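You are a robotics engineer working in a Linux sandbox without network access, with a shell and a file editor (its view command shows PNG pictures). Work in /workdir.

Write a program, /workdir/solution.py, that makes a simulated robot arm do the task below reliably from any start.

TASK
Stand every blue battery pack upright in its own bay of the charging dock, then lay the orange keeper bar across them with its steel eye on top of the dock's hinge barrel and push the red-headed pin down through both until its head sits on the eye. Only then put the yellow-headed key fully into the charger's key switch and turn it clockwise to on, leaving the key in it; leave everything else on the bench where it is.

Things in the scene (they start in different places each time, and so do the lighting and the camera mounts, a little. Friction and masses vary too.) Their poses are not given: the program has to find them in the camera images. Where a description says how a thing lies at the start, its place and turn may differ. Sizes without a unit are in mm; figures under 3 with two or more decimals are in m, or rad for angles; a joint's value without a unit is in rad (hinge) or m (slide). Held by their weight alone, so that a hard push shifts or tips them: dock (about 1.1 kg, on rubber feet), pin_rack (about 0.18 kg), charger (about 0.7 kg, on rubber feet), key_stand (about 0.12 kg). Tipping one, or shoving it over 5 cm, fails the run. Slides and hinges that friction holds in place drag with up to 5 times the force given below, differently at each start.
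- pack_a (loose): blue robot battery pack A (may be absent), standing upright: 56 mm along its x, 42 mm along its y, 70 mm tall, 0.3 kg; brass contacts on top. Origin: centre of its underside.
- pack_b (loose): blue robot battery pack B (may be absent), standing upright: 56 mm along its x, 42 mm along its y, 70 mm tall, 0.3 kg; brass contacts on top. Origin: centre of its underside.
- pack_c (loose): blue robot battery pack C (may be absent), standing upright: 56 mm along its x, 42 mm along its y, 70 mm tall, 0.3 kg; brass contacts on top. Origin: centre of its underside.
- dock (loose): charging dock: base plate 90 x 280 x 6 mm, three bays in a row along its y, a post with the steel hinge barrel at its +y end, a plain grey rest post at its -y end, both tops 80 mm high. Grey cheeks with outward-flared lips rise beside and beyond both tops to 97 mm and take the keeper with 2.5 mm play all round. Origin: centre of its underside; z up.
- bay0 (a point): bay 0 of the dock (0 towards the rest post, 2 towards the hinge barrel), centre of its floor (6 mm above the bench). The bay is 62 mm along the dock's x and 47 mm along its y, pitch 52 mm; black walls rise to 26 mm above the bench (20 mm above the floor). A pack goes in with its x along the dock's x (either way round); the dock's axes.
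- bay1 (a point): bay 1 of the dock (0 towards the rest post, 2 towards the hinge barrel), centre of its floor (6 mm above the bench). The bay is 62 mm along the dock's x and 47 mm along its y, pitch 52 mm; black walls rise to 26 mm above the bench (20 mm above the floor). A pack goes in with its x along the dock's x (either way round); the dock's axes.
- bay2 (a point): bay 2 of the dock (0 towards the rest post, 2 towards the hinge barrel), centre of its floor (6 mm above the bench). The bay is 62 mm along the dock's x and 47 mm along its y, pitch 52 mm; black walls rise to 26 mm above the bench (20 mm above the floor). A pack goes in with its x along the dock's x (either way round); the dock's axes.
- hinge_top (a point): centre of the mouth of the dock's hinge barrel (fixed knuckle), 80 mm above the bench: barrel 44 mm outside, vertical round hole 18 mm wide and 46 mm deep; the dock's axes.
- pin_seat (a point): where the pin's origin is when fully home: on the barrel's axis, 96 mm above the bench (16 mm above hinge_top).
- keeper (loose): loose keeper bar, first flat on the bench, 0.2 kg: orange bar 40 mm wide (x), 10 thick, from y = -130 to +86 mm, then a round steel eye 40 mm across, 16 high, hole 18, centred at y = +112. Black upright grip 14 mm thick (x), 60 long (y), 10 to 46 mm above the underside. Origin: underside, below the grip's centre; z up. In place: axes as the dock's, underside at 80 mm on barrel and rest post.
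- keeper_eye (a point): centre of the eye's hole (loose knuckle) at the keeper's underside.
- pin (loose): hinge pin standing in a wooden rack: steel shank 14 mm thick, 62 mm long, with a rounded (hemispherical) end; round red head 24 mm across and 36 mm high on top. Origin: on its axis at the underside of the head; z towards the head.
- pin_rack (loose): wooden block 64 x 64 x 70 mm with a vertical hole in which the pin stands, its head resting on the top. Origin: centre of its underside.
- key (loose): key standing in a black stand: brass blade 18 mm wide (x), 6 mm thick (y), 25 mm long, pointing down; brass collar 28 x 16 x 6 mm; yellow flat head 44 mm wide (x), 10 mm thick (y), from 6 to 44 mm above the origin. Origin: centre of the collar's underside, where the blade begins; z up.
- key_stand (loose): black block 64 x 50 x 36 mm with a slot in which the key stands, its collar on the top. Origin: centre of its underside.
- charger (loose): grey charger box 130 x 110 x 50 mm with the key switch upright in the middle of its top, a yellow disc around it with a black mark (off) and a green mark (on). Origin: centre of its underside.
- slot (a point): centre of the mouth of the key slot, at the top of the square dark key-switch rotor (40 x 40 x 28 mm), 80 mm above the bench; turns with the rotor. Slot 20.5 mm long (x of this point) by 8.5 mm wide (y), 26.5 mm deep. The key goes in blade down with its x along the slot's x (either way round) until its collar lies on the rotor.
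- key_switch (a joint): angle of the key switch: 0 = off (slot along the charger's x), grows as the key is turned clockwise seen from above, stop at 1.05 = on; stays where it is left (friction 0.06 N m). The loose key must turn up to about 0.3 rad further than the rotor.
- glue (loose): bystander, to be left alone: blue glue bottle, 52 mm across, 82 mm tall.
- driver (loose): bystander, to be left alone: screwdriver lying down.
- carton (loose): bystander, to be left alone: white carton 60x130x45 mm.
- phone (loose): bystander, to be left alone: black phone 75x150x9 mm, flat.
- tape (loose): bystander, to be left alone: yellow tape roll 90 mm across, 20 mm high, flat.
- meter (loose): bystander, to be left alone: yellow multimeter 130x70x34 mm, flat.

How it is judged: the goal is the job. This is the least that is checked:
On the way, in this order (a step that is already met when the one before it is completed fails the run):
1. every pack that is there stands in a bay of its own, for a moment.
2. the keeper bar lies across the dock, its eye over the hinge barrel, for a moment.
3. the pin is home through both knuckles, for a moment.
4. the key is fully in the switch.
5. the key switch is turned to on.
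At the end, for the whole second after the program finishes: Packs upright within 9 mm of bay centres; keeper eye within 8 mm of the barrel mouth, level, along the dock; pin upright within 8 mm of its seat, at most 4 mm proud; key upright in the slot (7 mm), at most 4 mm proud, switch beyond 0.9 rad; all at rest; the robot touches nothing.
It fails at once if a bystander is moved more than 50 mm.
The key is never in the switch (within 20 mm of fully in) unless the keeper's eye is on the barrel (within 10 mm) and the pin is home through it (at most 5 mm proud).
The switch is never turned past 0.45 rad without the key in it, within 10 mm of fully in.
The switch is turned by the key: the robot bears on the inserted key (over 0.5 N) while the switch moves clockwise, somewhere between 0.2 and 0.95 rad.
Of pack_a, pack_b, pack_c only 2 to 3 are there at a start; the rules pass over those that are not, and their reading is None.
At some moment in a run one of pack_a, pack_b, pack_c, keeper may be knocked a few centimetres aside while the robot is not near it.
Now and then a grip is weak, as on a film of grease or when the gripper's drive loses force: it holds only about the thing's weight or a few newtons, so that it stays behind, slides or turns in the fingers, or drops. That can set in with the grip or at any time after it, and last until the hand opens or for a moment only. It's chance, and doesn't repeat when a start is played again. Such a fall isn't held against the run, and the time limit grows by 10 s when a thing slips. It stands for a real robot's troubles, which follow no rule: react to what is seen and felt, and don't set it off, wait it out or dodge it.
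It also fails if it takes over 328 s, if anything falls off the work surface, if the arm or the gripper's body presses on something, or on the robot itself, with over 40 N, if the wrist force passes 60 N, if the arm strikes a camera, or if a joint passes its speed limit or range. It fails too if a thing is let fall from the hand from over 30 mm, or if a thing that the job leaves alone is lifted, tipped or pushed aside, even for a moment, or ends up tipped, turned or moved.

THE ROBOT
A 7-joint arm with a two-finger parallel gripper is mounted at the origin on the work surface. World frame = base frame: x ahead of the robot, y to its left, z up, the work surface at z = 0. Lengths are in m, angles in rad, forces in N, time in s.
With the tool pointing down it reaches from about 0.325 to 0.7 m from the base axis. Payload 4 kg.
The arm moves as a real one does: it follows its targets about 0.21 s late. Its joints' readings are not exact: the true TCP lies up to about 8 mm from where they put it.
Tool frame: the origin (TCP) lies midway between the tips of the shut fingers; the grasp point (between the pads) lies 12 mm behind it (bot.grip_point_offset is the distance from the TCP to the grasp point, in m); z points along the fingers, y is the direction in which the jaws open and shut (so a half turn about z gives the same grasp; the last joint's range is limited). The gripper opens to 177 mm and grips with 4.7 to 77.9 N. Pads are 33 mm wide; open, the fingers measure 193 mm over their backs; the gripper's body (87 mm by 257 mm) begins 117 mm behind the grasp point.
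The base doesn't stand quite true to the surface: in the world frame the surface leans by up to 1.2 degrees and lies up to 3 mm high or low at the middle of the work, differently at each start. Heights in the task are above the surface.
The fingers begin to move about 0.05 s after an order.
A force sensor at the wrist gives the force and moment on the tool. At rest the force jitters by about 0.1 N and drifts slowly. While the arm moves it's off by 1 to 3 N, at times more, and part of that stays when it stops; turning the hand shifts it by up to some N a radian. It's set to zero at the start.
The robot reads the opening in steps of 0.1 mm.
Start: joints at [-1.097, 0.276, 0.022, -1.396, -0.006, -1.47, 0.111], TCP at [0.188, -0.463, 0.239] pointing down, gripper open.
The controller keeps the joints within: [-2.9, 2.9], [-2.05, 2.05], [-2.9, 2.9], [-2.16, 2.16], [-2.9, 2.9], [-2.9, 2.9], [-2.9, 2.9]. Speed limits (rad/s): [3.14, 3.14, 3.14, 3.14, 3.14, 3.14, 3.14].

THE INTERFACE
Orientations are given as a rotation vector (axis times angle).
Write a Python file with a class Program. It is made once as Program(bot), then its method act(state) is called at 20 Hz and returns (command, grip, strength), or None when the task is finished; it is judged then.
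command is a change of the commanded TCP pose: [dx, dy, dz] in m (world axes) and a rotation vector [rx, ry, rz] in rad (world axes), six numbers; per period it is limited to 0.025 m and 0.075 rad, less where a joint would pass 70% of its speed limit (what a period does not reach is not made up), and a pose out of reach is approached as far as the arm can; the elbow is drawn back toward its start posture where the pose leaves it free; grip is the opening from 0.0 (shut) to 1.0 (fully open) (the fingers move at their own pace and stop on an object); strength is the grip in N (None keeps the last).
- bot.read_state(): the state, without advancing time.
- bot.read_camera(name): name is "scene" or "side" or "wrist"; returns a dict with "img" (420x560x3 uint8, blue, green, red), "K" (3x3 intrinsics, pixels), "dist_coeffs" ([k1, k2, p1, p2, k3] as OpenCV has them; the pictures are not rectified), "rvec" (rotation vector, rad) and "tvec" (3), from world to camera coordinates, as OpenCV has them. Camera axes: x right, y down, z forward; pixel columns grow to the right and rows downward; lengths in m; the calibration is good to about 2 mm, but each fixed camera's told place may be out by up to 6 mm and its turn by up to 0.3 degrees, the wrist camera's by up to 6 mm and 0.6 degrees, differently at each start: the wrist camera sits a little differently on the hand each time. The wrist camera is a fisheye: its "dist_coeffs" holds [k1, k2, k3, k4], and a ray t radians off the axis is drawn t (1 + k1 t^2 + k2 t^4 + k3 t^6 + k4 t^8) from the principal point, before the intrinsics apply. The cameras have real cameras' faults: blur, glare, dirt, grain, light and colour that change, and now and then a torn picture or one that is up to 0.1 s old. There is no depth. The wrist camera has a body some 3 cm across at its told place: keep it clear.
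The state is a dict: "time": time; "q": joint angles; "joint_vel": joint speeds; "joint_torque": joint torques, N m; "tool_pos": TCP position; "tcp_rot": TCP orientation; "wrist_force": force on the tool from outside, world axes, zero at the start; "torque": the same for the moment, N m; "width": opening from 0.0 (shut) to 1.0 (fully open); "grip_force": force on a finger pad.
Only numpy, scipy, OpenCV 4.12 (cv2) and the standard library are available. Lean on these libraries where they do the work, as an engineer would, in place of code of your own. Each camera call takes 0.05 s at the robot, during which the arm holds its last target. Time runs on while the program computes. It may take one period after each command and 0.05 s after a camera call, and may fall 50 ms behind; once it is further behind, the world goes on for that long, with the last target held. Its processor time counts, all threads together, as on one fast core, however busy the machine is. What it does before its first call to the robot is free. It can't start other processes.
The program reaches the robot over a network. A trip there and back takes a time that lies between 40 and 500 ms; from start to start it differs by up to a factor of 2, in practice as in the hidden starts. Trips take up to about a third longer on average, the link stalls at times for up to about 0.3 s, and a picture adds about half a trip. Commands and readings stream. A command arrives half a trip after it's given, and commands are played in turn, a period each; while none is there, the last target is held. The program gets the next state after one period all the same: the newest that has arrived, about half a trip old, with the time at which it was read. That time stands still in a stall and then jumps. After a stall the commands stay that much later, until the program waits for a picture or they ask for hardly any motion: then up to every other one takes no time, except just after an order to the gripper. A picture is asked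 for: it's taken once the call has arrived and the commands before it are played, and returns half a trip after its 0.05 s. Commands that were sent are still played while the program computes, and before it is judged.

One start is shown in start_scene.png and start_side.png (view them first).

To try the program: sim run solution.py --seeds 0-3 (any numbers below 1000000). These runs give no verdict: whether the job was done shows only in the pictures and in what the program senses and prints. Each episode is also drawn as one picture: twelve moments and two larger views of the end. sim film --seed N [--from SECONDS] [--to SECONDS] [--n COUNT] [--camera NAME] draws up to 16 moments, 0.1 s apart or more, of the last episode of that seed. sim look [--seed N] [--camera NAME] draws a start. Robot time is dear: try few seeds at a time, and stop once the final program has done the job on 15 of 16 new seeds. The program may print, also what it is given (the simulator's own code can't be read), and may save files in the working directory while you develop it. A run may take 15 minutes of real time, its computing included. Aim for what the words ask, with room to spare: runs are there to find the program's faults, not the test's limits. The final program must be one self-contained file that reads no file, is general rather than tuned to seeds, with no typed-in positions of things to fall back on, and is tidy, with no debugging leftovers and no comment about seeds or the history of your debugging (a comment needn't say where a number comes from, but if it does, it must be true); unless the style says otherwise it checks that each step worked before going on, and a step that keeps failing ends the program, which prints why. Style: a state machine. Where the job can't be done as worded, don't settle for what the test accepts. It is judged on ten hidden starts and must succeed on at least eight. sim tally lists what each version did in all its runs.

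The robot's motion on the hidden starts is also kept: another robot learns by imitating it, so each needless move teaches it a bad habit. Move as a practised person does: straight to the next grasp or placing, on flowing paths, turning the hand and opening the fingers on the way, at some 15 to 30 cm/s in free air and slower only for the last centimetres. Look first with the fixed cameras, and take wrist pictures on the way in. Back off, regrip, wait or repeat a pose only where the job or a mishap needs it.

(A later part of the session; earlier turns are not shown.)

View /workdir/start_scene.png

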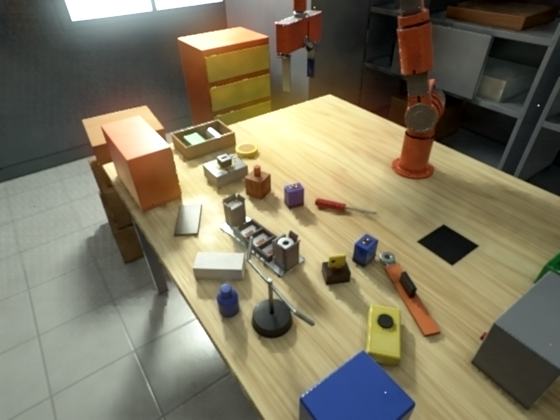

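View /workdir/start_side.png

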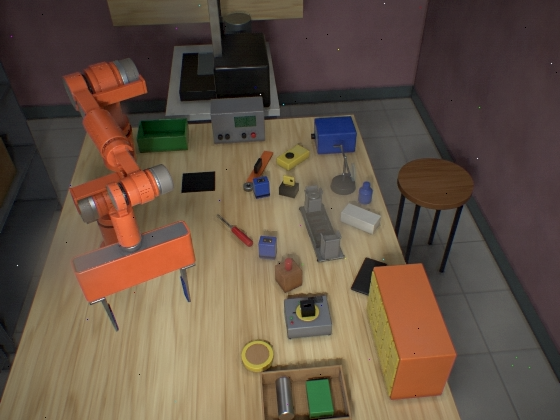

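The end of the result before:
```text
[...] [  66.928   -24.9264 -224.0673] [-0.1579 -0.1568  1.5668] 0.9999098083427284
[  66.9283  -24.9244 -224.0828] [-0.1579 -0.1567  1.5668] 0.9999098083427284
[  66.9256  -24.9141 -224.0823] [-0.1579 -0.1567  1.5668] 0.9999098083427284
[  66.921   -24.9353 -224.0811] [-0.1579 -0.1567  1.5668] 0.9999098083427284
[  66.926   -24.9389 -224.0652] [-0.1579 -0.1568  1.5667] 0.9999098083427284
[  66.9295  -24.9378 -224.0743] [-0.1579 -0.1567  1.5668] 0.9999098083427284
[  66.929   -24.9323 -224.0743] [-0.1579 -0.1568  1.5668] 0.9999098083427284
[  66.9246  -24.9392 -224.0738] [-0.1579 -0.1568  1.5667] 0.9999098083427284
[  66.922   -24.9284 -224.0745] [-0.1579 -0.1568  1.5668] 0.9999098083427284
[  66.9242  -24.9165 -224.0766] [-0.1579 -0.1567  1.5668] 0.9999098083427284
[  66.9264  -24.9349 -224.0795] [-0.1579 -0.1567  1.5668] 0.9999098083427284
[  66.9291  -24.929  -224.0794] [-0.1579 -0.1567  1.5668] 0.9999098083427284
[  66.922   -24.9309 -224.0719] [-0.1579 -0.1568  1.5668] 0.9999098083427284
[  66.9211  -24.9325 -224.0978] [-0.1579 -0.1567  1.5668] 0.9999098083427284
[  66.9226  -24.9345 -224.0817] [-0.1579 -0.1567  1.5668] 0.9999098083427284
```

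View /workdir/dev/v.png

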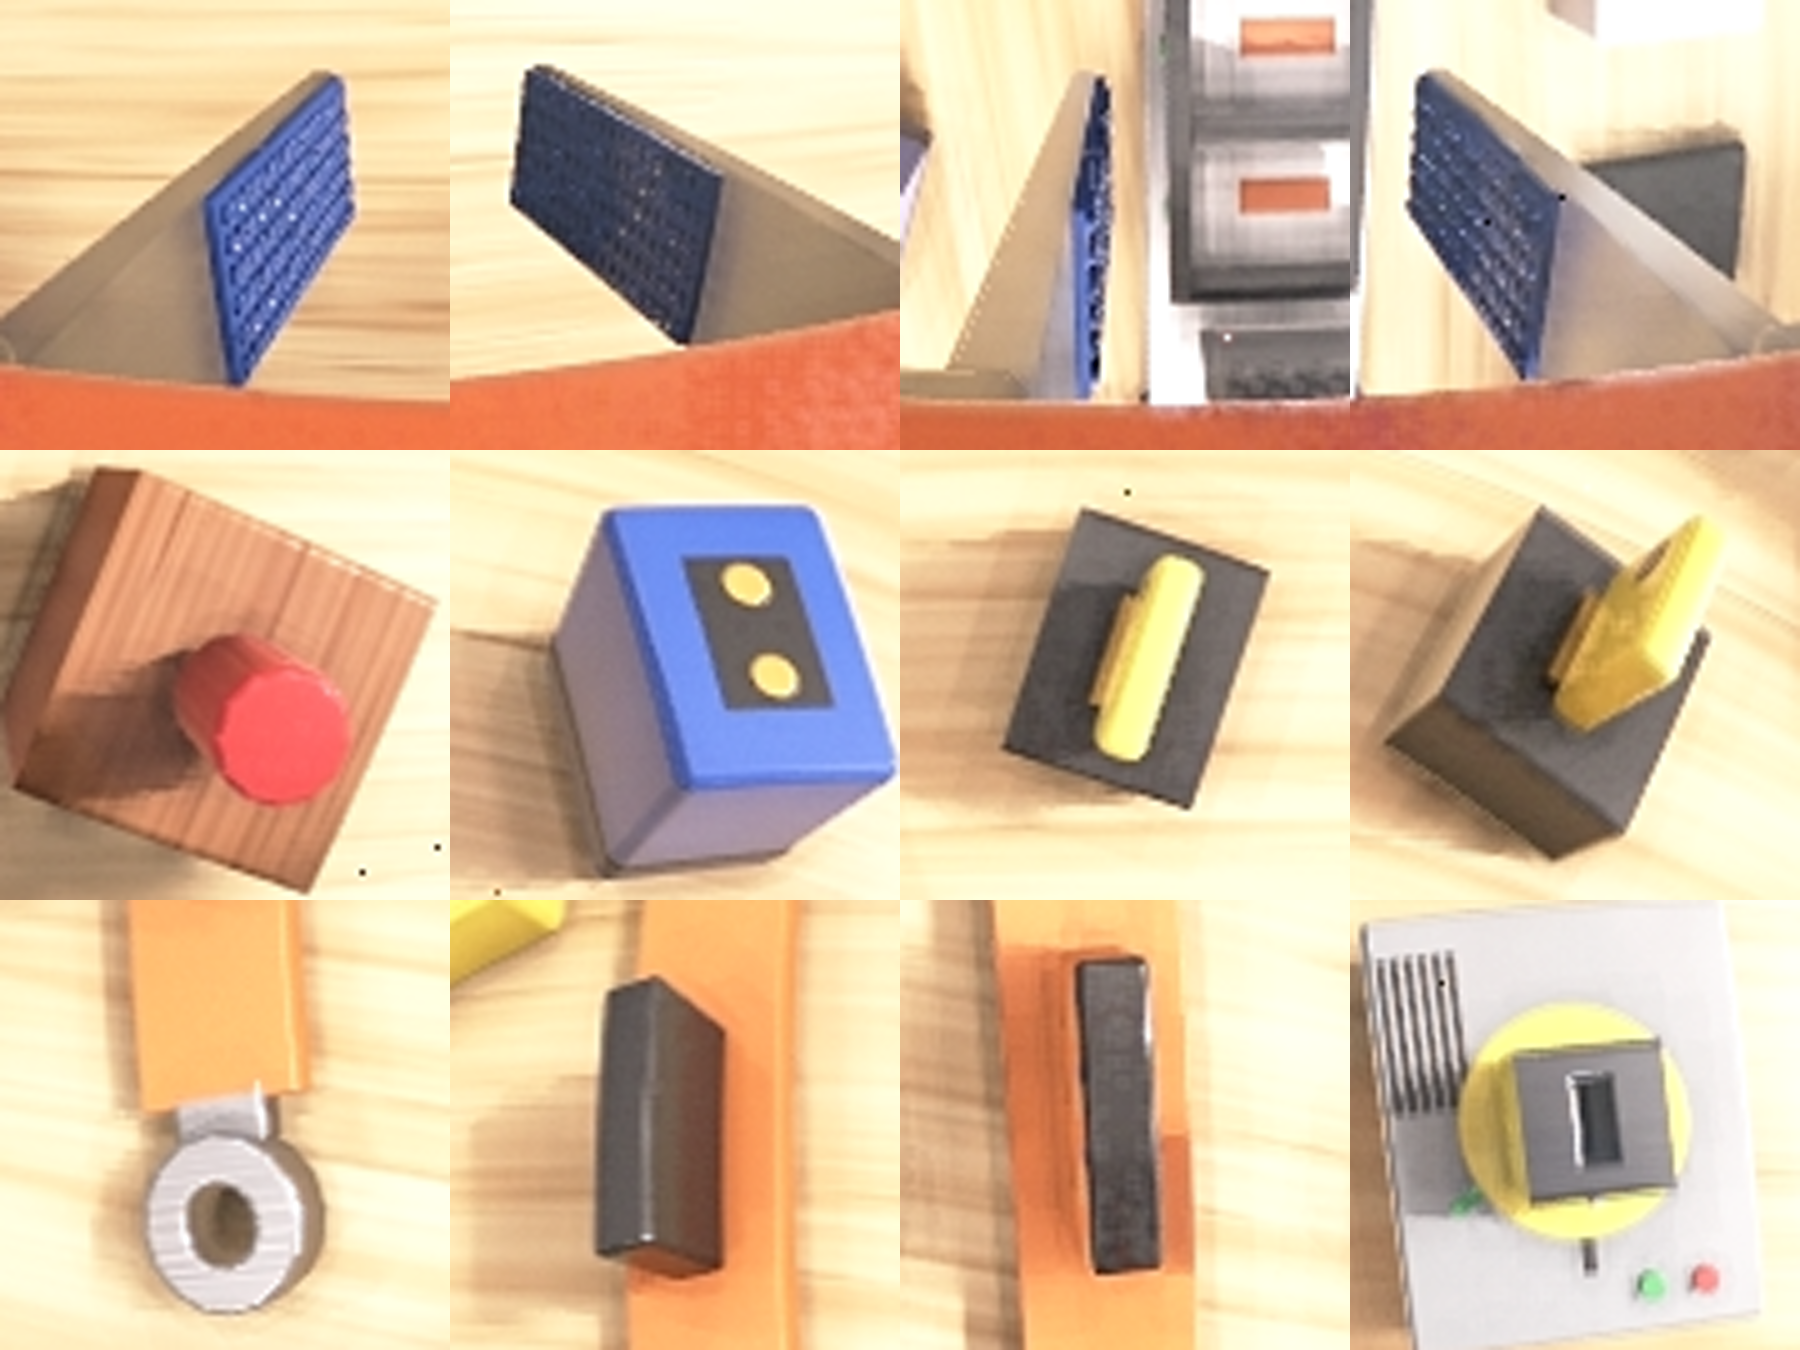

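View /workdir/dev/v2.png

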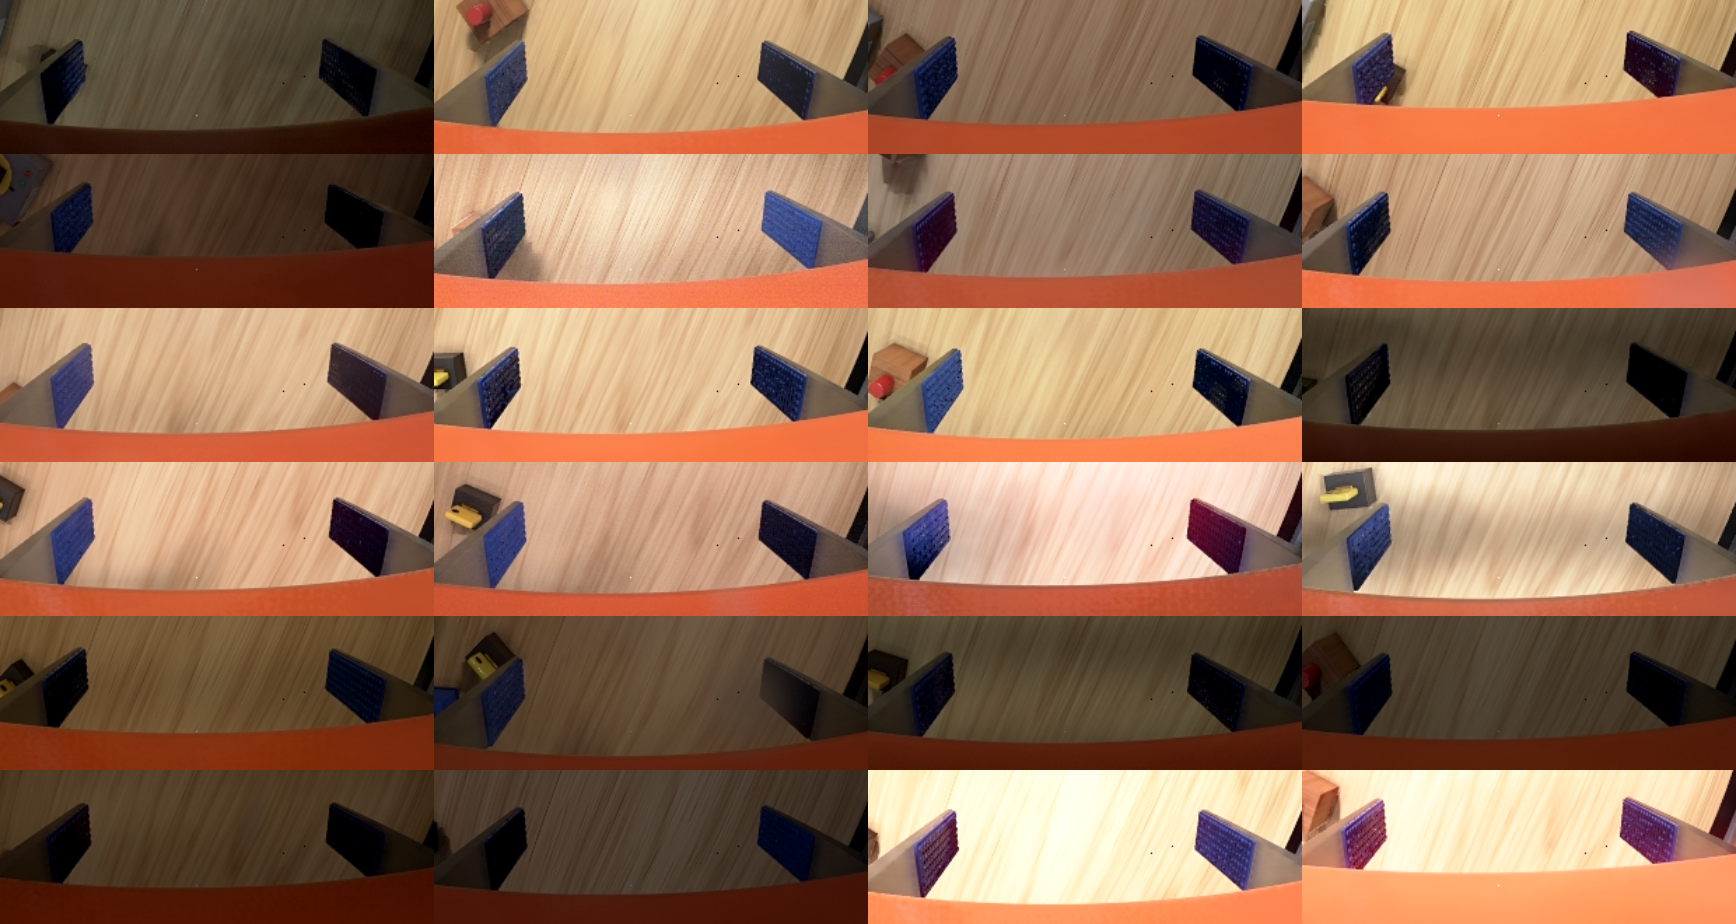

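```bash
cd /workdir/dev; cat > t.py <<'EOF'
from lib import *
D=[pickle.load(open(f,'rb'))['pics'] for f in sorted(glob.glob('data/s0*.pkl'))]
out=[]
for sg in (-1,1):
    acc=[]
    for p in D:
        n,c,st=p[2]; Rt=Rot.from_rotvec(st['tcp_rot']).as_matrix()
        Z,X=np.meshgrid(np.arange(-.14,.02,.0002),np.arange(.04,-.04,-.0002))
        P=np.stack([X,X*0+sg*.0885,Z],-1)@Rt.T+st['tool_pos']
        uv=proj(c,P,True).astype(np.float32); im=cv2.remap(c['img'],uv[...,0],uv[...,1],cv2.INTER_CUBIC).astype(float)
        acc.append(im/np.percentile(im,90)*200)
    for im in (np.median(acc,0),acc[10]):
        im=np.clip(im,0,255).astype(np.uint8)
        for z in range(-140,20,10):
            for x in range(-30,40,10): cv2.drawMarker(im,((z+140)*5,(40-x)*5),(0,255,0) if x and z else (0,0,255),0,5)
        out.append(im)
cv2.imwrite('v.png',np.vstack([np.hstack(out[:2]),np.hstack(out[2:])]))
# body edge on plane x=43.5
acc=[]
for p in D:
    n,c,st=p[2]; Rt=Rot.from_rotvec(st['tcp_rot']).as_matrix()
    Y,Z=np.meshgrid(np.arange(-.16,.16,.0002),np.arange(-.09,-.2,-.0002))
    P=np.stack([Y*0+.0435,Y,Z],-1)@Rt.T+st['tool_pos']
    uv=proj(c,P,True).astype(np.float32); im=cv2.remap(c['img'],uv[...,0],uv[...,1],cv2.INTER_CUBIC).astype(float)
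    acc.append(im/np.percentile(im,90)*200)
im=np.clip(np.median(acc,0),0,255).astype(np.uint8)
for z in range(-90,-200,-10):
    for y in range(-160,160,10): cv2.drawMarker(im,((y+160)*5,(-90-z)*5),(0,255,0) if y and z!=-130 else (255,0,0),0,5)
cv2.imwrite('v.png',np.vstack([cv2.imread('v.png'),im[:,:1600]]))
EOF
python3 t.py
```

View /workdir/dev/v.png

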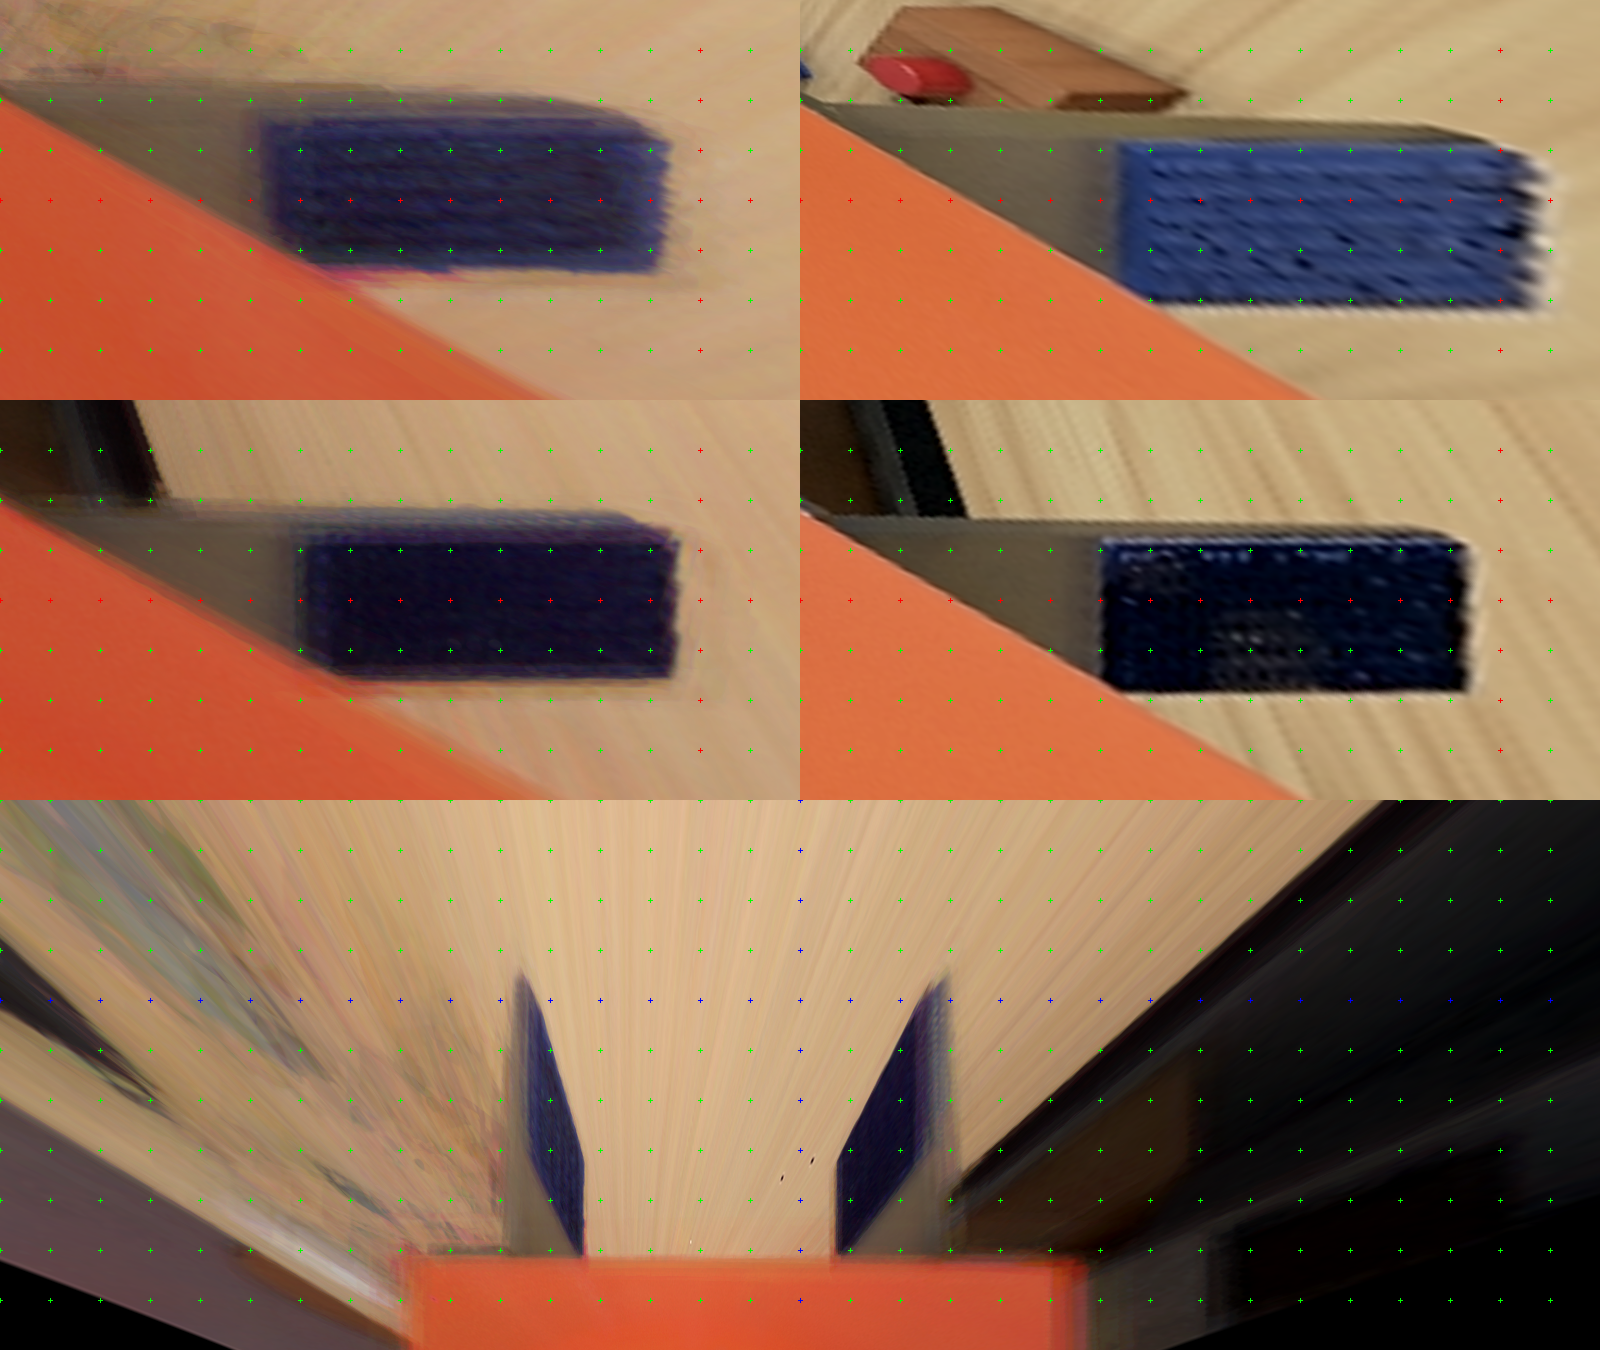

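```bash
cd /workdir/dev; cat > p1_geom.py <<'EOF'
import cv2
import numpy as np
from scipy.spatial import ConvexHull

cv2.setNumThreads(1)
MM = 1e-3
DEG = np.pi / 180
X, Y, Z = np.eye(3)


# ---------------------------------------------------------------- geometry

def rot(vector):
    return cv2.Rodrigues(np.asarray(vector, float))[0]


def rotvec(matrix):
    return Rotation.from_matrix(matrix).as_rotvec()


def pose(position=(0, 0, 0), turn=(0, 0, 0)):
    T = np.eye(4)
    T[:3, :3] = rot(turn)
    T[:3, 3] = position
    return T


def inverse(T):
    inv = np.eye(4)
    inv[:3, :3] = T[:3, :3].T
    inv[:3, 3] = -T[:3, :3].T @ T[:3, 3]
    return inv


def apply(T, points):
    return points @ T[:3, :3].T + T[:3, 3]


def adjoint(T):
    """Carries a twist (shift, turn) from the frame T into T's parent."""
    A = np.zeros((6, 6))
    A[:3, :3] = A[3:, 3:] = T[:3, :3]
    A[:3, 3:] = np.cross(T[:3, 3], T[:3, :3].T).T
    return A


def unit(v):
    return v / np.maximum(np.linalg.norm(v, axis=-1, keepdims=True), 1e-12)


def dot(a, b):
    return np.einsum("...i,...i", a, b)


def wrap(angle, period=2 * np.pi):
    return (angle + period / 2) % period - period / 2


def heading(T):
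    return np.arctan2(T[1, 0], T[0, 0])


# The arm: offset from the previous joint, and axis, of each joint.
JOINTS = [((0, 0, 0), Z), ((0, 0.0656, 0.2338), Y), ((0, 0, 0), Z), ((0, -0.0658, 0.4486), -Y),
          ((0, 0, 0), Z), ((0, -0.0526, 0.3753), -Y), ((0, 0, 0.3888), Z)]


def joint_axes(q):
    """A point on, and the direction of, each joint's axis."""
    T, points, axes = np.eye(4), [], []
    for (offset, axis), angle in zip(JOINTS, q):
        T = T @ pose(offset, axis * angle)
        points.append(T[:3, 3])
        axes.append(T[:3, :3] @ axis)
    return np.array(points), np.array(axes)


# ---------------------------------------------------------------- shapes (sizes in mm)

class Solid:
    """A convex part with rounded edges. It hides what is behind it and, if drawn, shows edges."""

    def __init__(self, corners, radius=0.0, drawn=True):
        self.corners = np.array(corners, float) * MM
        hull = ConvexHull(self.corners)
        self.planes = np.unique(hull.equations.round(6), axis=0) - [0, 0, 0, radius * MM]
        self.edges = []
        for i, neighbours in enumerate(hull.neighbors if drawn else []):
            for j in neighbours[neighbours > i]:
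                n1, n2 = hull.equations[[i, j], :3]
                if n1 @ n2 < 0.999:
                    a, b = self.corners[np.intersect1d(hull.simplices[i], hull.simplices[j])]
                    self.edges.append((a, b, n1, n2, radius * MM))


class Outline:
    """A line on a flat face: the rim of a hole or of a patch of colour."""

    def __init__(self, points, normal=Z, closed=True):
        points = np.array(points, float) * MM
        ends = np.roll(points, -1, 0) if closed else points[1:]
        self.edges = [(a, b, normal, normal, 0.0) for a, b in zip(points, ends)]


def span(size):
    return size if isinstance(size, tuple) else (-size / 2, size / 2)


def box(x, y, z, radius=0.0, drawn=True):
    """Each size is either a centred length or a (from, to) pair."""
    xs, ys, zs = [(lo + radius, hi - radius) for lo, hi in map(span, (x, y, z))]
    return Solid([(a, b, c) for a in xs for b in ys for c in zs], radius, drawn)


def rectangle(x, y, z):
    (x0, x1), (y0, y1) = span(x), span(y)
    return [(x0, y0, z), (x1, y0, z), (x1, y1, z), (x0, y1, z)]


def circle(diameter, z, x=0.0, y=0.0, sides=20):
    angles = np.arange(sides) * 2 * np.pi / sides
    return [(x + diameter / 2 * np.cos(a), y + diameter / 2 * np.sin(a), z) for a in angles]


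def cylinder(diameter, z, y=0.0):
    return Solid(circle(diameter, z[0], y=y) + circle(diameter, z[1], y=y))


class Shape:
    """Solids and outlines, with points sampled along all their edges."""

    def __init__(self, parts, spacing=3.0):
        solids = [part for part in parts if isinstance(part, Solid)]
        self.planes = np.vstack([solid.planes for solid in solids])
        self.first_plane = np.cumsum([0] + [len(solid.planes) for solid in solids[:-1]])
        self.corners = np.vstack([solid.corners for solid in solids])
        self.centre = (self.corners.min(0) + self.corners.max(0)) / 2
        self.size = np.linalg.norm(self.corners - self.centre, axis=1).max()
        rows = []
        for a, b, n1, n2, radius in (edge for part in parts for edge in part.edges):
            count = max(1, round(np.linalg.norm(b - a) / (spacing * MM)))
            for u in (np.arange(count) + 0.5) / count:
                rows.append(np.r_[a + u * (b - a), unit(b - a), n1, n2, radius])
        rows = np.random.default_rng(0).permutation(np.reshape(rows, (-1, 13)))
        self.points, self.tangents, self.n1, self.n2 = np.split(rows[:, :12], 4, axis=1)
        self.radii = rows[:, 12:]
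        bend = dot(self.n1, self.n2)
        self.smooth = (bend > 0.9) & (bend < 0.9999)

    def hides(self, eye, points, margin):
        """Which points lie behind the solids, grown by the margin, as seen from the eye."""
        normals = self.planes[:, :3]
        at_eye = normals @ eye + self.planes[:, 3] - margin
        slope = (points - eye) @ normals.T
        cross = -at_eye / np.where(np.abs(slope) < 1e-12, 1e-12, slope)
        enter = np.maximum.reduceat(np.where(slope < 0, cross, 0.0), self.first_plane, axis=1)
        leave = np.minimum.reduceat(np.where(slope >= 0, cross, 1.0), self.first_plane, axis=1)
        return ((enter < leave) & (enter < 1)).any(1)

    def visible_edges(self, eye, limit):
        """Edge points, their tangents and whether they lie on a silhouette."""
        rays = unit(eye - self.points)
        f1, f2 = dot(self.n1, rays), dot(self.n2, rays)
        rim = (f1 > 0) != (f2 > 0)
        keep = np.flatnonzero(rim | ((f1 > 0) & (f2 > 0) & ~self.smooth))[:limit]
        outward = unit(self.n1[keep] + self.n2[keep])
        across = unit(np.cross(rays[keep], self.tangents[keep]))
        across *= np.sign(dot(across, outward))[:, None]
        points = self.points[keep] + self.radii[keep] * np.where(rim[keep, None], across, outward)
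        seen = ~self.hides(eye, points, -0.3 * MM - 0.45 * self.radii[keep])
        return points[seen], self.tangents[keep][seen], rim[keep][seen]
EOF
sed -i 's/^from scipy.spatial import ConvexHull/from scipy.spatial import ConvexHull\nfrom scipy.spatial.transform import Rotation/' p1_geom.py
cat > p3_view.py <<'EOF'


# ---------------------------------------------------------------- pictures

STEP = 0.5          # px between the samples of an edge profile
OPPONENT = np.float32([[1 / 3, 1 / 3, 1 / 3], [0, -0.9, 0.9], [0.7, -0.35, -0.35]])


class Picture:
    """One camera image and the arm's readings when it was taken."""

    def __init__(self, name, shot, state):
        self.name = name
        self.image = shot["img"]
        self.K, self.distortion = np.array(shot["K"]), np.array(shot["dist_coeffs"])
        self.told = inverse(pose(shot["tvec"], shot["rvec"]))
        self.state = state
        self.colours = cv2.transform(np.float32(self.image), OPPONENT)
        small = cv2.resize(self.image, None, fx=0.125, fy=0.125, interpolation=cv2.INTER_AREA)
        self.backdrop = cv2.resize(cv2.medianBlur(small, 13), self.image.shape[1::-1])

    def project(self, points):
        """Pixels of points given in camera coordinates."""
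        k = self.distortion
        off_axis = np.maximum(np.hypot(points[..., 0], points[..., 1]), 1e-9)
        if self.name == "wrist":
            t = np.arctan2(off_axis, points[..., 2])
            radius = t * np.polyval([k[3], k[2], k[1], k[0], 1], t * t)
        else:
            t = off_axis / np.maximum(points[..., 2], 1e-3)
            radius = t * np.polyval([k[4], k[1], k[0], 1], t * t)
        return points[..., :2] * (radius / off_axis)[..., None] * self.K.diagonal()[:2] + self.K[:2, 2]

    def contains(self, pixels, border=4):
        height, width = self.image.shape[:2]
        inside = (pixels > border).all(-1) & (pixels < [width - border, height - border]).all(-1)
        if self.name == "wrist":
            inside &= np.linalg.norm(pixels - self.K[:2, 2], axis=-1) < 1.15 * self.K[0, 0]
        return inside


def sample(image, pixels, method=cv2.INTER_LINEAR):
    return cv2.remap(image, np.float32(pixels), None, method, borderMode=cv2.BORDER_REPLICATE)


class Edges:
    """The picture's contrast across a shape's edges, near where the shape is expected.

    `gain` turns a small twist of the shape, in its own frame, into the pixel shift of each edge point.
    """

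    def __init__(self, picture, T, points, tangents, rim, reach):
        eye = inverse(T)[:3, 3]
        across = unit(np.cross(points - eye, tangents))
        nudged = np.stack([points, points + MM * tangents, points + MM * across])
        at, along, aside = picture.project(apply(T, nudged))
        along, aside = along - at, aside - at
        normal = unit(along) @ [[0, 1], [-1, 0]]
        scale = dot(normal, aside)
        foreshortened = np.linalg.norm(along, axis=1) < 0.3 * np.abs(scale)
        keep = picture.contains(at) & ~foreshortened
        self.count = int(keep.sum())
        if self.count < 8:
            return
        at, normal, along = at[keep], normal[keep], unit(along[keep])
        self.points, self.pixels, self.normal, self.rim = points[keep], at, normal, rim[keep]
        shift = across[keep] * scale[keep, None] / MM
        self.gain = np.c_[shift, np.cross(self.points, shift)]
        self.pixel_size = MM / np.median(np.abs(scale[keep]))

        self.half = int(reach / STEP) + 2
        offsets = np.arange(-self.half - 1, self.half + 2) * STEP
        line = at[:, None] + offsets[:, None] * normal[:, None]
        profile = sum(sample(picture.colours, line + d * along[:, None], cv2.INTER_CUBIC) for d in (-1.2, 0, 1.2))
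        slope = (profile[:, 2:] - profile[:, :-2]) / 3
        light = sample(picture.backdrop, at[:, None]).mean(2) + 15
        self.contrast = np.linalg.norm(slope, axis=2) / light
        self.brightening = slope[..., 0] / (np.linalg.norm(slope, axis=2) + 1e-6)
        floor = max(0.05, 2.5 * np.percentile(self.contrast, 35))
        self.strength = self.contrast ** 2 / (self.contrast ** 2 + floor ** 2)
        c = np.pad(self.contrast, ((0, 0), (1, 1)), constant_values=np.inf)
        left, mid, right = c[:, :-2], c[:, 1:-1], c[:, 2:]
        self.peak = (mid >= left) & (mid > right) & (self.strength > 0.3)
        with np.errstate(invalid="ignore", divide="ignore"):
            fraction = np.where(self.peak, 0.5 * (left - right) / (left - 2 * mid + right), 0)
        self.peak_at = offsets[1:-1] + STEP * fraction

    def scores(self, twists, tolerance):
        """For each twist, the share of edge points that would lie on an edge of the picture."""
        spread = np.arange(-8, 9) * STEP
        kernel = np.float32(np.exp(-0.5 * (spread / tolerance) ** 2))[None]
        support = np.minimum(cv2.filter2D(np.float32(self.strength * self.peak), -1, kernel,
                                          borderType=cv2.BORDER_CONSTANT), 1)
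        columns = np.float32(twists) @ np.float32(self.gain.T / STEP) + self.half
        rows = np.broadcast_to(np.arange(self.count, dtype=np.float32), columns.shape)
        return cv2.remap(support, columns, np.ascontiguousarray(rows), cv2.INTER_LINEAR).mean(1)

    def fit(self, twist, covariance):
        """Refines the twist. Returns it, its information matrix and vector, and the share of points matched.

        A seventh unknown takes up the way bright areas bleed into dark ones.
        """
        prior = np.zeros((7, 7))
        prior[:6, :6], prior[6, 6] = np.linalg.inv(covariance), 1 / 0.25 ** 2
        estimate, rows = np.r_[twist, 0.0], np.arange(self.count)
        for tolerance in (1.2, 0.9, 0.7, 0.55, 0.5):
            miss = self.peak_at - (self.gain @ estimate[:6])[:, None] - self.brightening * estimate[6]
            match = self.peak * self.strength / (1 + (miss / (2 * tolerance)) ** 2) ** 3
            best = match.argmax(1)
            weight = match[rows, best] / 0.6 ** 2
            A = np.c_[self.gain, self.brightening[rows, best]]
            H, b = (A.T * weight) @ A, (A.T * weight) @ self.peak_at[rows, best]
            estimate = np.linalg.solve(H + prior, b)
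        self.matched = (np.abs(miss[rows, best]) < 1.0) & (match[rows, best] > 0)
        self.found = self.peak_at[rows, best]; self.weight = weight
        bleed = H[:6, 6] / (H[6, 6] + prior[6, 6])
        return estimate[:6], H[:6, :6] - np.outer(bleed, H[6, :6]), b[:6] - bleed * b[6], self.matched.mean()
EOF
cat > gfit.py <<'EOF'
# fit the gripper's visual model jointly over all starts
from lib import *
exec(open('p1_geom.py').read()+open('p3_view.py').read())
from scipy.optimize import least_squares
D=[[p for p in pickle.load(open(f,'rb'))['pics'] if p[0]=='wrist'] for f in sorted(glob.glob('data/s0*.pkl'))]
D=[d[:1] for d in D]+[[p for p in pickle.load(open('data/close0.pkl','rb'))['pics'] if p[0]=='wrist'][1::3]]
names='hw ztip ztop gap gap2 hw2 xb zb yb sx sy sz sx2'.split()
g0=np.array([15.8,-4,-80,0.5,1.5,15.8,25,-145,125,16.5,6,-15,16.5])
def model(g,w):
    hw,ztip,ztop,gap,gap2,hw2,xb,zb,yb,sx,sy,sz,sx2=g; P=[];T=[];I=[]
    def seg(a,b,n,i):
        a=np.array(a,float);b=np.array(b,float)
        for u in np.linspace(.1,.9,n): P.append(a+u*(b-a));T.append(unit(b-a));I.append(i)
    for s in (-1,1):
        y=s*(w/2+gap)
        if s*(y+25)>8:
            seg((-hw,y,ztip),(-hw,y,-60),10,0); seg((-hw,y,ztip),(hw,y,ztip),12,1)
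            y2=s*(w/2+gap2)
            seg((hw2,y2,-15),(hw2,y2,ztop),12,2); seg((-8,y2,ztop),(hw2,y2,ztop),8,3)
        seg((sx,s*(w/2+sy),-25),(sx,s*(w/2+sy+sz*0+ (sx2-16.5)),-110),14,4)
        seg((xb,s*yb,zb),(xb,s*yb,zb-25),10,6)
    seg((xb,-yb,zb),(xb,yb,zb),30,5)
    return np.array(P)*MM,np.array(T),np.array(I)
pics=[[Picture(*p) for p in d] for d in D]
def tool(p): return pose(p.state['tool_pos'],p.state['tcp_rot'])
X0=inverse(tool(pics[0][0]))@pics[0][0].told; print(X0)
tw=np.zeros((len(D),6)); g=g0.copy()
sig=np.r_[[3.5*MM]*3,[.35*DEG]*3]
cen=pose((0,0,0))
def Tc(t): return inverse(X0@pose(t[:3],t[3:]))
for it in range(5):
    M=[]
    for k,ps in enumerate(pics):
        for j,p in enumerate(ps):
            w=p.state['width']*177; P,T,I=model(g,w); T0=Tc(tw[k])
            e=Edges(p,T0,P,T,I,10 if it==0 else 5)
            S=np.diag(sig**2); A=adjoint(X0); C=A@S@A.T
            t=np.zeros(6)
            if it==0:
                c=np.random.default_rng(0).multivariate_normal(np.zeros(6),C,4000); t=c[e.scores(c,1.5).argmax()]
            t,H,b,m=e.fit(t,C)
            idx=[np.argmin(np.abs(P-q).sum(1)) for q in e.points]
            M.append((k,p,w,np.array(idx),e.pixels+e.normal*e.found[:,None],e.normal,np.sqrt(e.weight)*e.matched if it>1 else np.sqrt(e.weight),I[idx]))
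    def res(x,full=False):
        g=x[:len(g0)]; t=x[len(g0):].reshape(-1,6)*sig; r=[]; cache={}
        for k,p,w,idx,uv,n,wt,I in M:
            if w not in cache: cache[w]=model(g,w)[0]
            r.append(dot(p.project(apply(Tc(t[k]),cache[w][idx]))-uv,n)*wt)
        if full: return r
        return np.concatenate(r+[x[len(g0):],(g-g0)/np.array([2,3,3,1,2,2,10,20,10,1,4,1,4])])
    r=least_squares(res,np.r_[g,(tw/sig).ravel()],max_nfev=4); g=r.x[:len(g0)]; tw=r.x[len(g0):].reshape(-1,6)*sig
    R=np.concatenate(res(r.x,True)); I=np.concatenate([m[-1] for m in M]); W=np.concatenate([m[-2] for m in M])
    print(dict(zip(names,g.round(2).tolist()))); print([(i,round((W[I==i]>.5).mean(),2),round(np.std((R/(W+1e-9))[(I==i)&(W>.5)]),2)) for i in range(7)])
print(tw[:,:3].mean(0)/MM,tw[:,:3].std(0)/MM,tw[:,3:].mean(0)/DEG,tw[:,3:].std(0)/DEG); print(np.c_[tw[:,:3]/MM,tw[:,3:]/DEG])
ims=[]
for k,j in [(1,0),(5,0),(10,0),(24,3),(24,8),(24,9)]:
    p=pics[k][j]; im=cv2.resize(p.image,None,fx=3,fy=3,interpolation=cv2.INTER_CUBIC)
    for u in p.project(apply(Tc(tw[k]),model(g,p.state['width']*177)[0])): cv2.circle(im,tuple(np.int32(np.round(u*3+1))),1,(0,255,0),-1)
    ims.append(im[620:960])
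cv2.imwrite('v.png',np.vstack(ims))
EOF
time python3 gfit.py
```

View /workdir/dev/v.png

```text
[[-0.0016 -0.98   -0.199   0.0669]
 [ 1.     -0.0018  0.0006 -0.0249]
 [-0.0009 -0.199   0.98   -0.2241]
 [ 0.      0.      0.      1.    ]]
{'hw': 15.48, 'ztip': -4.52, 'ztop': -79.28, 'gap': -0.24, 'gap2': 0.77, 'hw2': 15.53, 'xb': 25.24, 'zb': -146.75, 'yb': 120.38, 'sx': 16.36, 'sy': 5.69, 'sz': -15.0, 'sx2': 15.16}
[(0, np.float64(0.93), np.float64(0.62)), (1, np.float64(0.95), np.float64(0.66)), (2, np.float64(0.94), np.float64(0.77)), (3, np.float64(0.8), np.float64(0.9)), (4, np.float64(0.6), np.float64(1.51)), (5, np.float64(0.94), np.float64(0.37)), (6, np.float64(0.84), np.float64(0.88))]
{'hw': 15.6, 'ztip': -4.89, 'ztop': -78.78, 'gap': 0.04, 'gap2': 1.51, 'hw2': 15.16, 'xb': 25.64, 'zb': -148.77, 'yb': 118.96, 'sx': 16.89, 'sy': 5.19, 'sz': -15.0, 'sx2': 15.31}
[(0, np.float64(0.97), np.float64(0.26)), (1, np.float64(0.97), np.float64(0.22)), (2, np.float64(0.95), np.float64(0.44)), (3, np.float64(0.97), np.float64(0.34)), (4, np.float64(0.56), np.float64(0.48)), (5, np.float64(0.97), np.float64(0.32)), (6, np.float64(0.99), np.float64(0.26))]
{'hw': 15.59, 'ztip': -4.86, 'ztop': -78.37, 'gap': 0.06, 'gap2': 1.71, 'hw2': 15.04, 'xb': 25.81, 'zb': -149.18, 'yb': 118.38, 'sx': 17.12, 'sy': 4.75, 'sz': -15.0, 'sx2': 15.81}
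[(0, np.float64(0.97), np.float64(0.23)), (1, np.float64(0.98), np.float64(0.21)), (2, np.float64(0.94), np.float64(0.39)), (3, np.float64(0.98), np.float64(0.32)), (4, np.float64(0.62), np.float64(0.46)), (5, np.float64(0.97), np.float64(0.31)), (6, np.float64(0.99), np.float64(0.25))]
{'hw': 15.56, 'ztip': -4.85, 'ztop': -78.16, 'gap': 0.06, 'gap2': 1.84, 'hw2': 15.0, 'xb': 25.83, 'zb': -149.27, 'yb': 118.24, 'sx': 17.3, 'sy': 4.43, 'sz': -15.0, 'sx2': 16.25}
[(0, np.float64(0.97), np.float64(0.23)), (1, np.float64(0.98), np.float64(0.21)), (2, np.float64(0.94), np.float64(0.37)), (3, np.float64(0.98), np.float64(0.3)), (4, np.float64(0.68), np.float64(0.49)), (5, np.float64(0.97), np.float64(0.31)), (6, np.float64(0.99), np.float64(0.25))]
{'hw': 15.53, 'ztip': -4.89, 'ztop': -77.93, 'gap': 0.07, 'gap2': 2.02, 'hw2': 14.9, 'xb': 25.83, 'zb': -149.37, 'yb': 118.17, 'sx': 17.42, 'sy': 4.18, 'sz': -15.0, 'sx2': 16.6}
[(0, np.float64(0.97), np.float64(0.23)), (1, np.float64(0.98), np.float64(0.21)), (2, np.float64(0.93), np.float64(0.39)), (3, np.float64(0.98), np.float64(0.29)), (4, np.float64(0.71), np.float64(0.47)), (5, np.float64(0.97), np.float64(0.31)), (6, np.float64(0.99), np.float64(0.24))]
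[ 1.1874  0.3866 -0.0053] [2.1519 2.3519 2.4122] [ 0.1045 -0.0915 -0.1179] [0.241  0.2404 0.2814]
[[ 4.374  -0.9751 -0.4947  0.2384  0.0852  0.0821]
 [ 0.3433 -2.9283 -2.7235  0.031  -0.281  -0.3743]
 [ 0.5475  1.1265  1.4824  0.2148  0.0477  0.0369]
 [ 0.9907  3.7967 -5.0385  0.1973 -0.0874  0.2773]
 [-0.4137  5.467  -2.0784 -0.1313 -0.1566 -0.2851]
 [-0.9215  0.2574  2.7332  0.3918 -0.0399  0.1957]
 [ 2.9726  1.2881  0.2915  0.3377 -0.2414  0.2201]
 [ 3.0461 -0.3265 -0.0392  0.1584 -0.262  -0.4478]
 [-0.9013 -0.0976  0.8093 -0.2511 -0.2859 -0.0495]
 [ 4.0258 -1.4245 -4.4266  0.0109  0.1662  0.1273]
 [ 0.3535 -2.4947 -3.9621  0.1897 -0.5663 -0.2357]
 [ 1.0091  2.0759  2.9834  0.1919  0.0748 -0.1558]
 [-1.4043 -0.489   1.8205 -0.2601 -0.3879 -0.2063]
 [-0.4507 -1.8671 -0.6021 -0.0168 -0.008   0.0118]
 [ 5.7399  2.1862  2.548   0.5854  0.1055 -0.0941]
 [ 2.1674 -2.3724  1.3445  0.1831 -0.2484 -0.203 ]
 [ 1.9816  3.3728  3.7342  0.0289 -0.2394 -0.4836]
 [-1.3471 -1.1127  1.0014  0.442   0.0024 -0.9586]
 [ 3.6185 -1.2422 -1.1121 -0.3045 -0.0239 -0.4548]
 [ 0.5001  1.5584  1.2042  0.4109  0.0202  0.0744]
 [ 1.1284  2.2745  1.1467 -0.0664 -0.3409 -0.0979]
 [ 0.7267 -1.0816 -2.9597 -0.2697 -0.2636  0.1567]
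 [ 0.3662 -0.6987  3.3883  0.3518 -0.2062 -0.3298]
 [ 4.5903  5.5126 -1.4947 -0.1532  0.2027  0.1696]
 [-3.3584 -2.1399  0.3108  0.1015  0.647   0.0779]]

real	1m32.933s
user	1m51.156s
sys	0m1.498s
```

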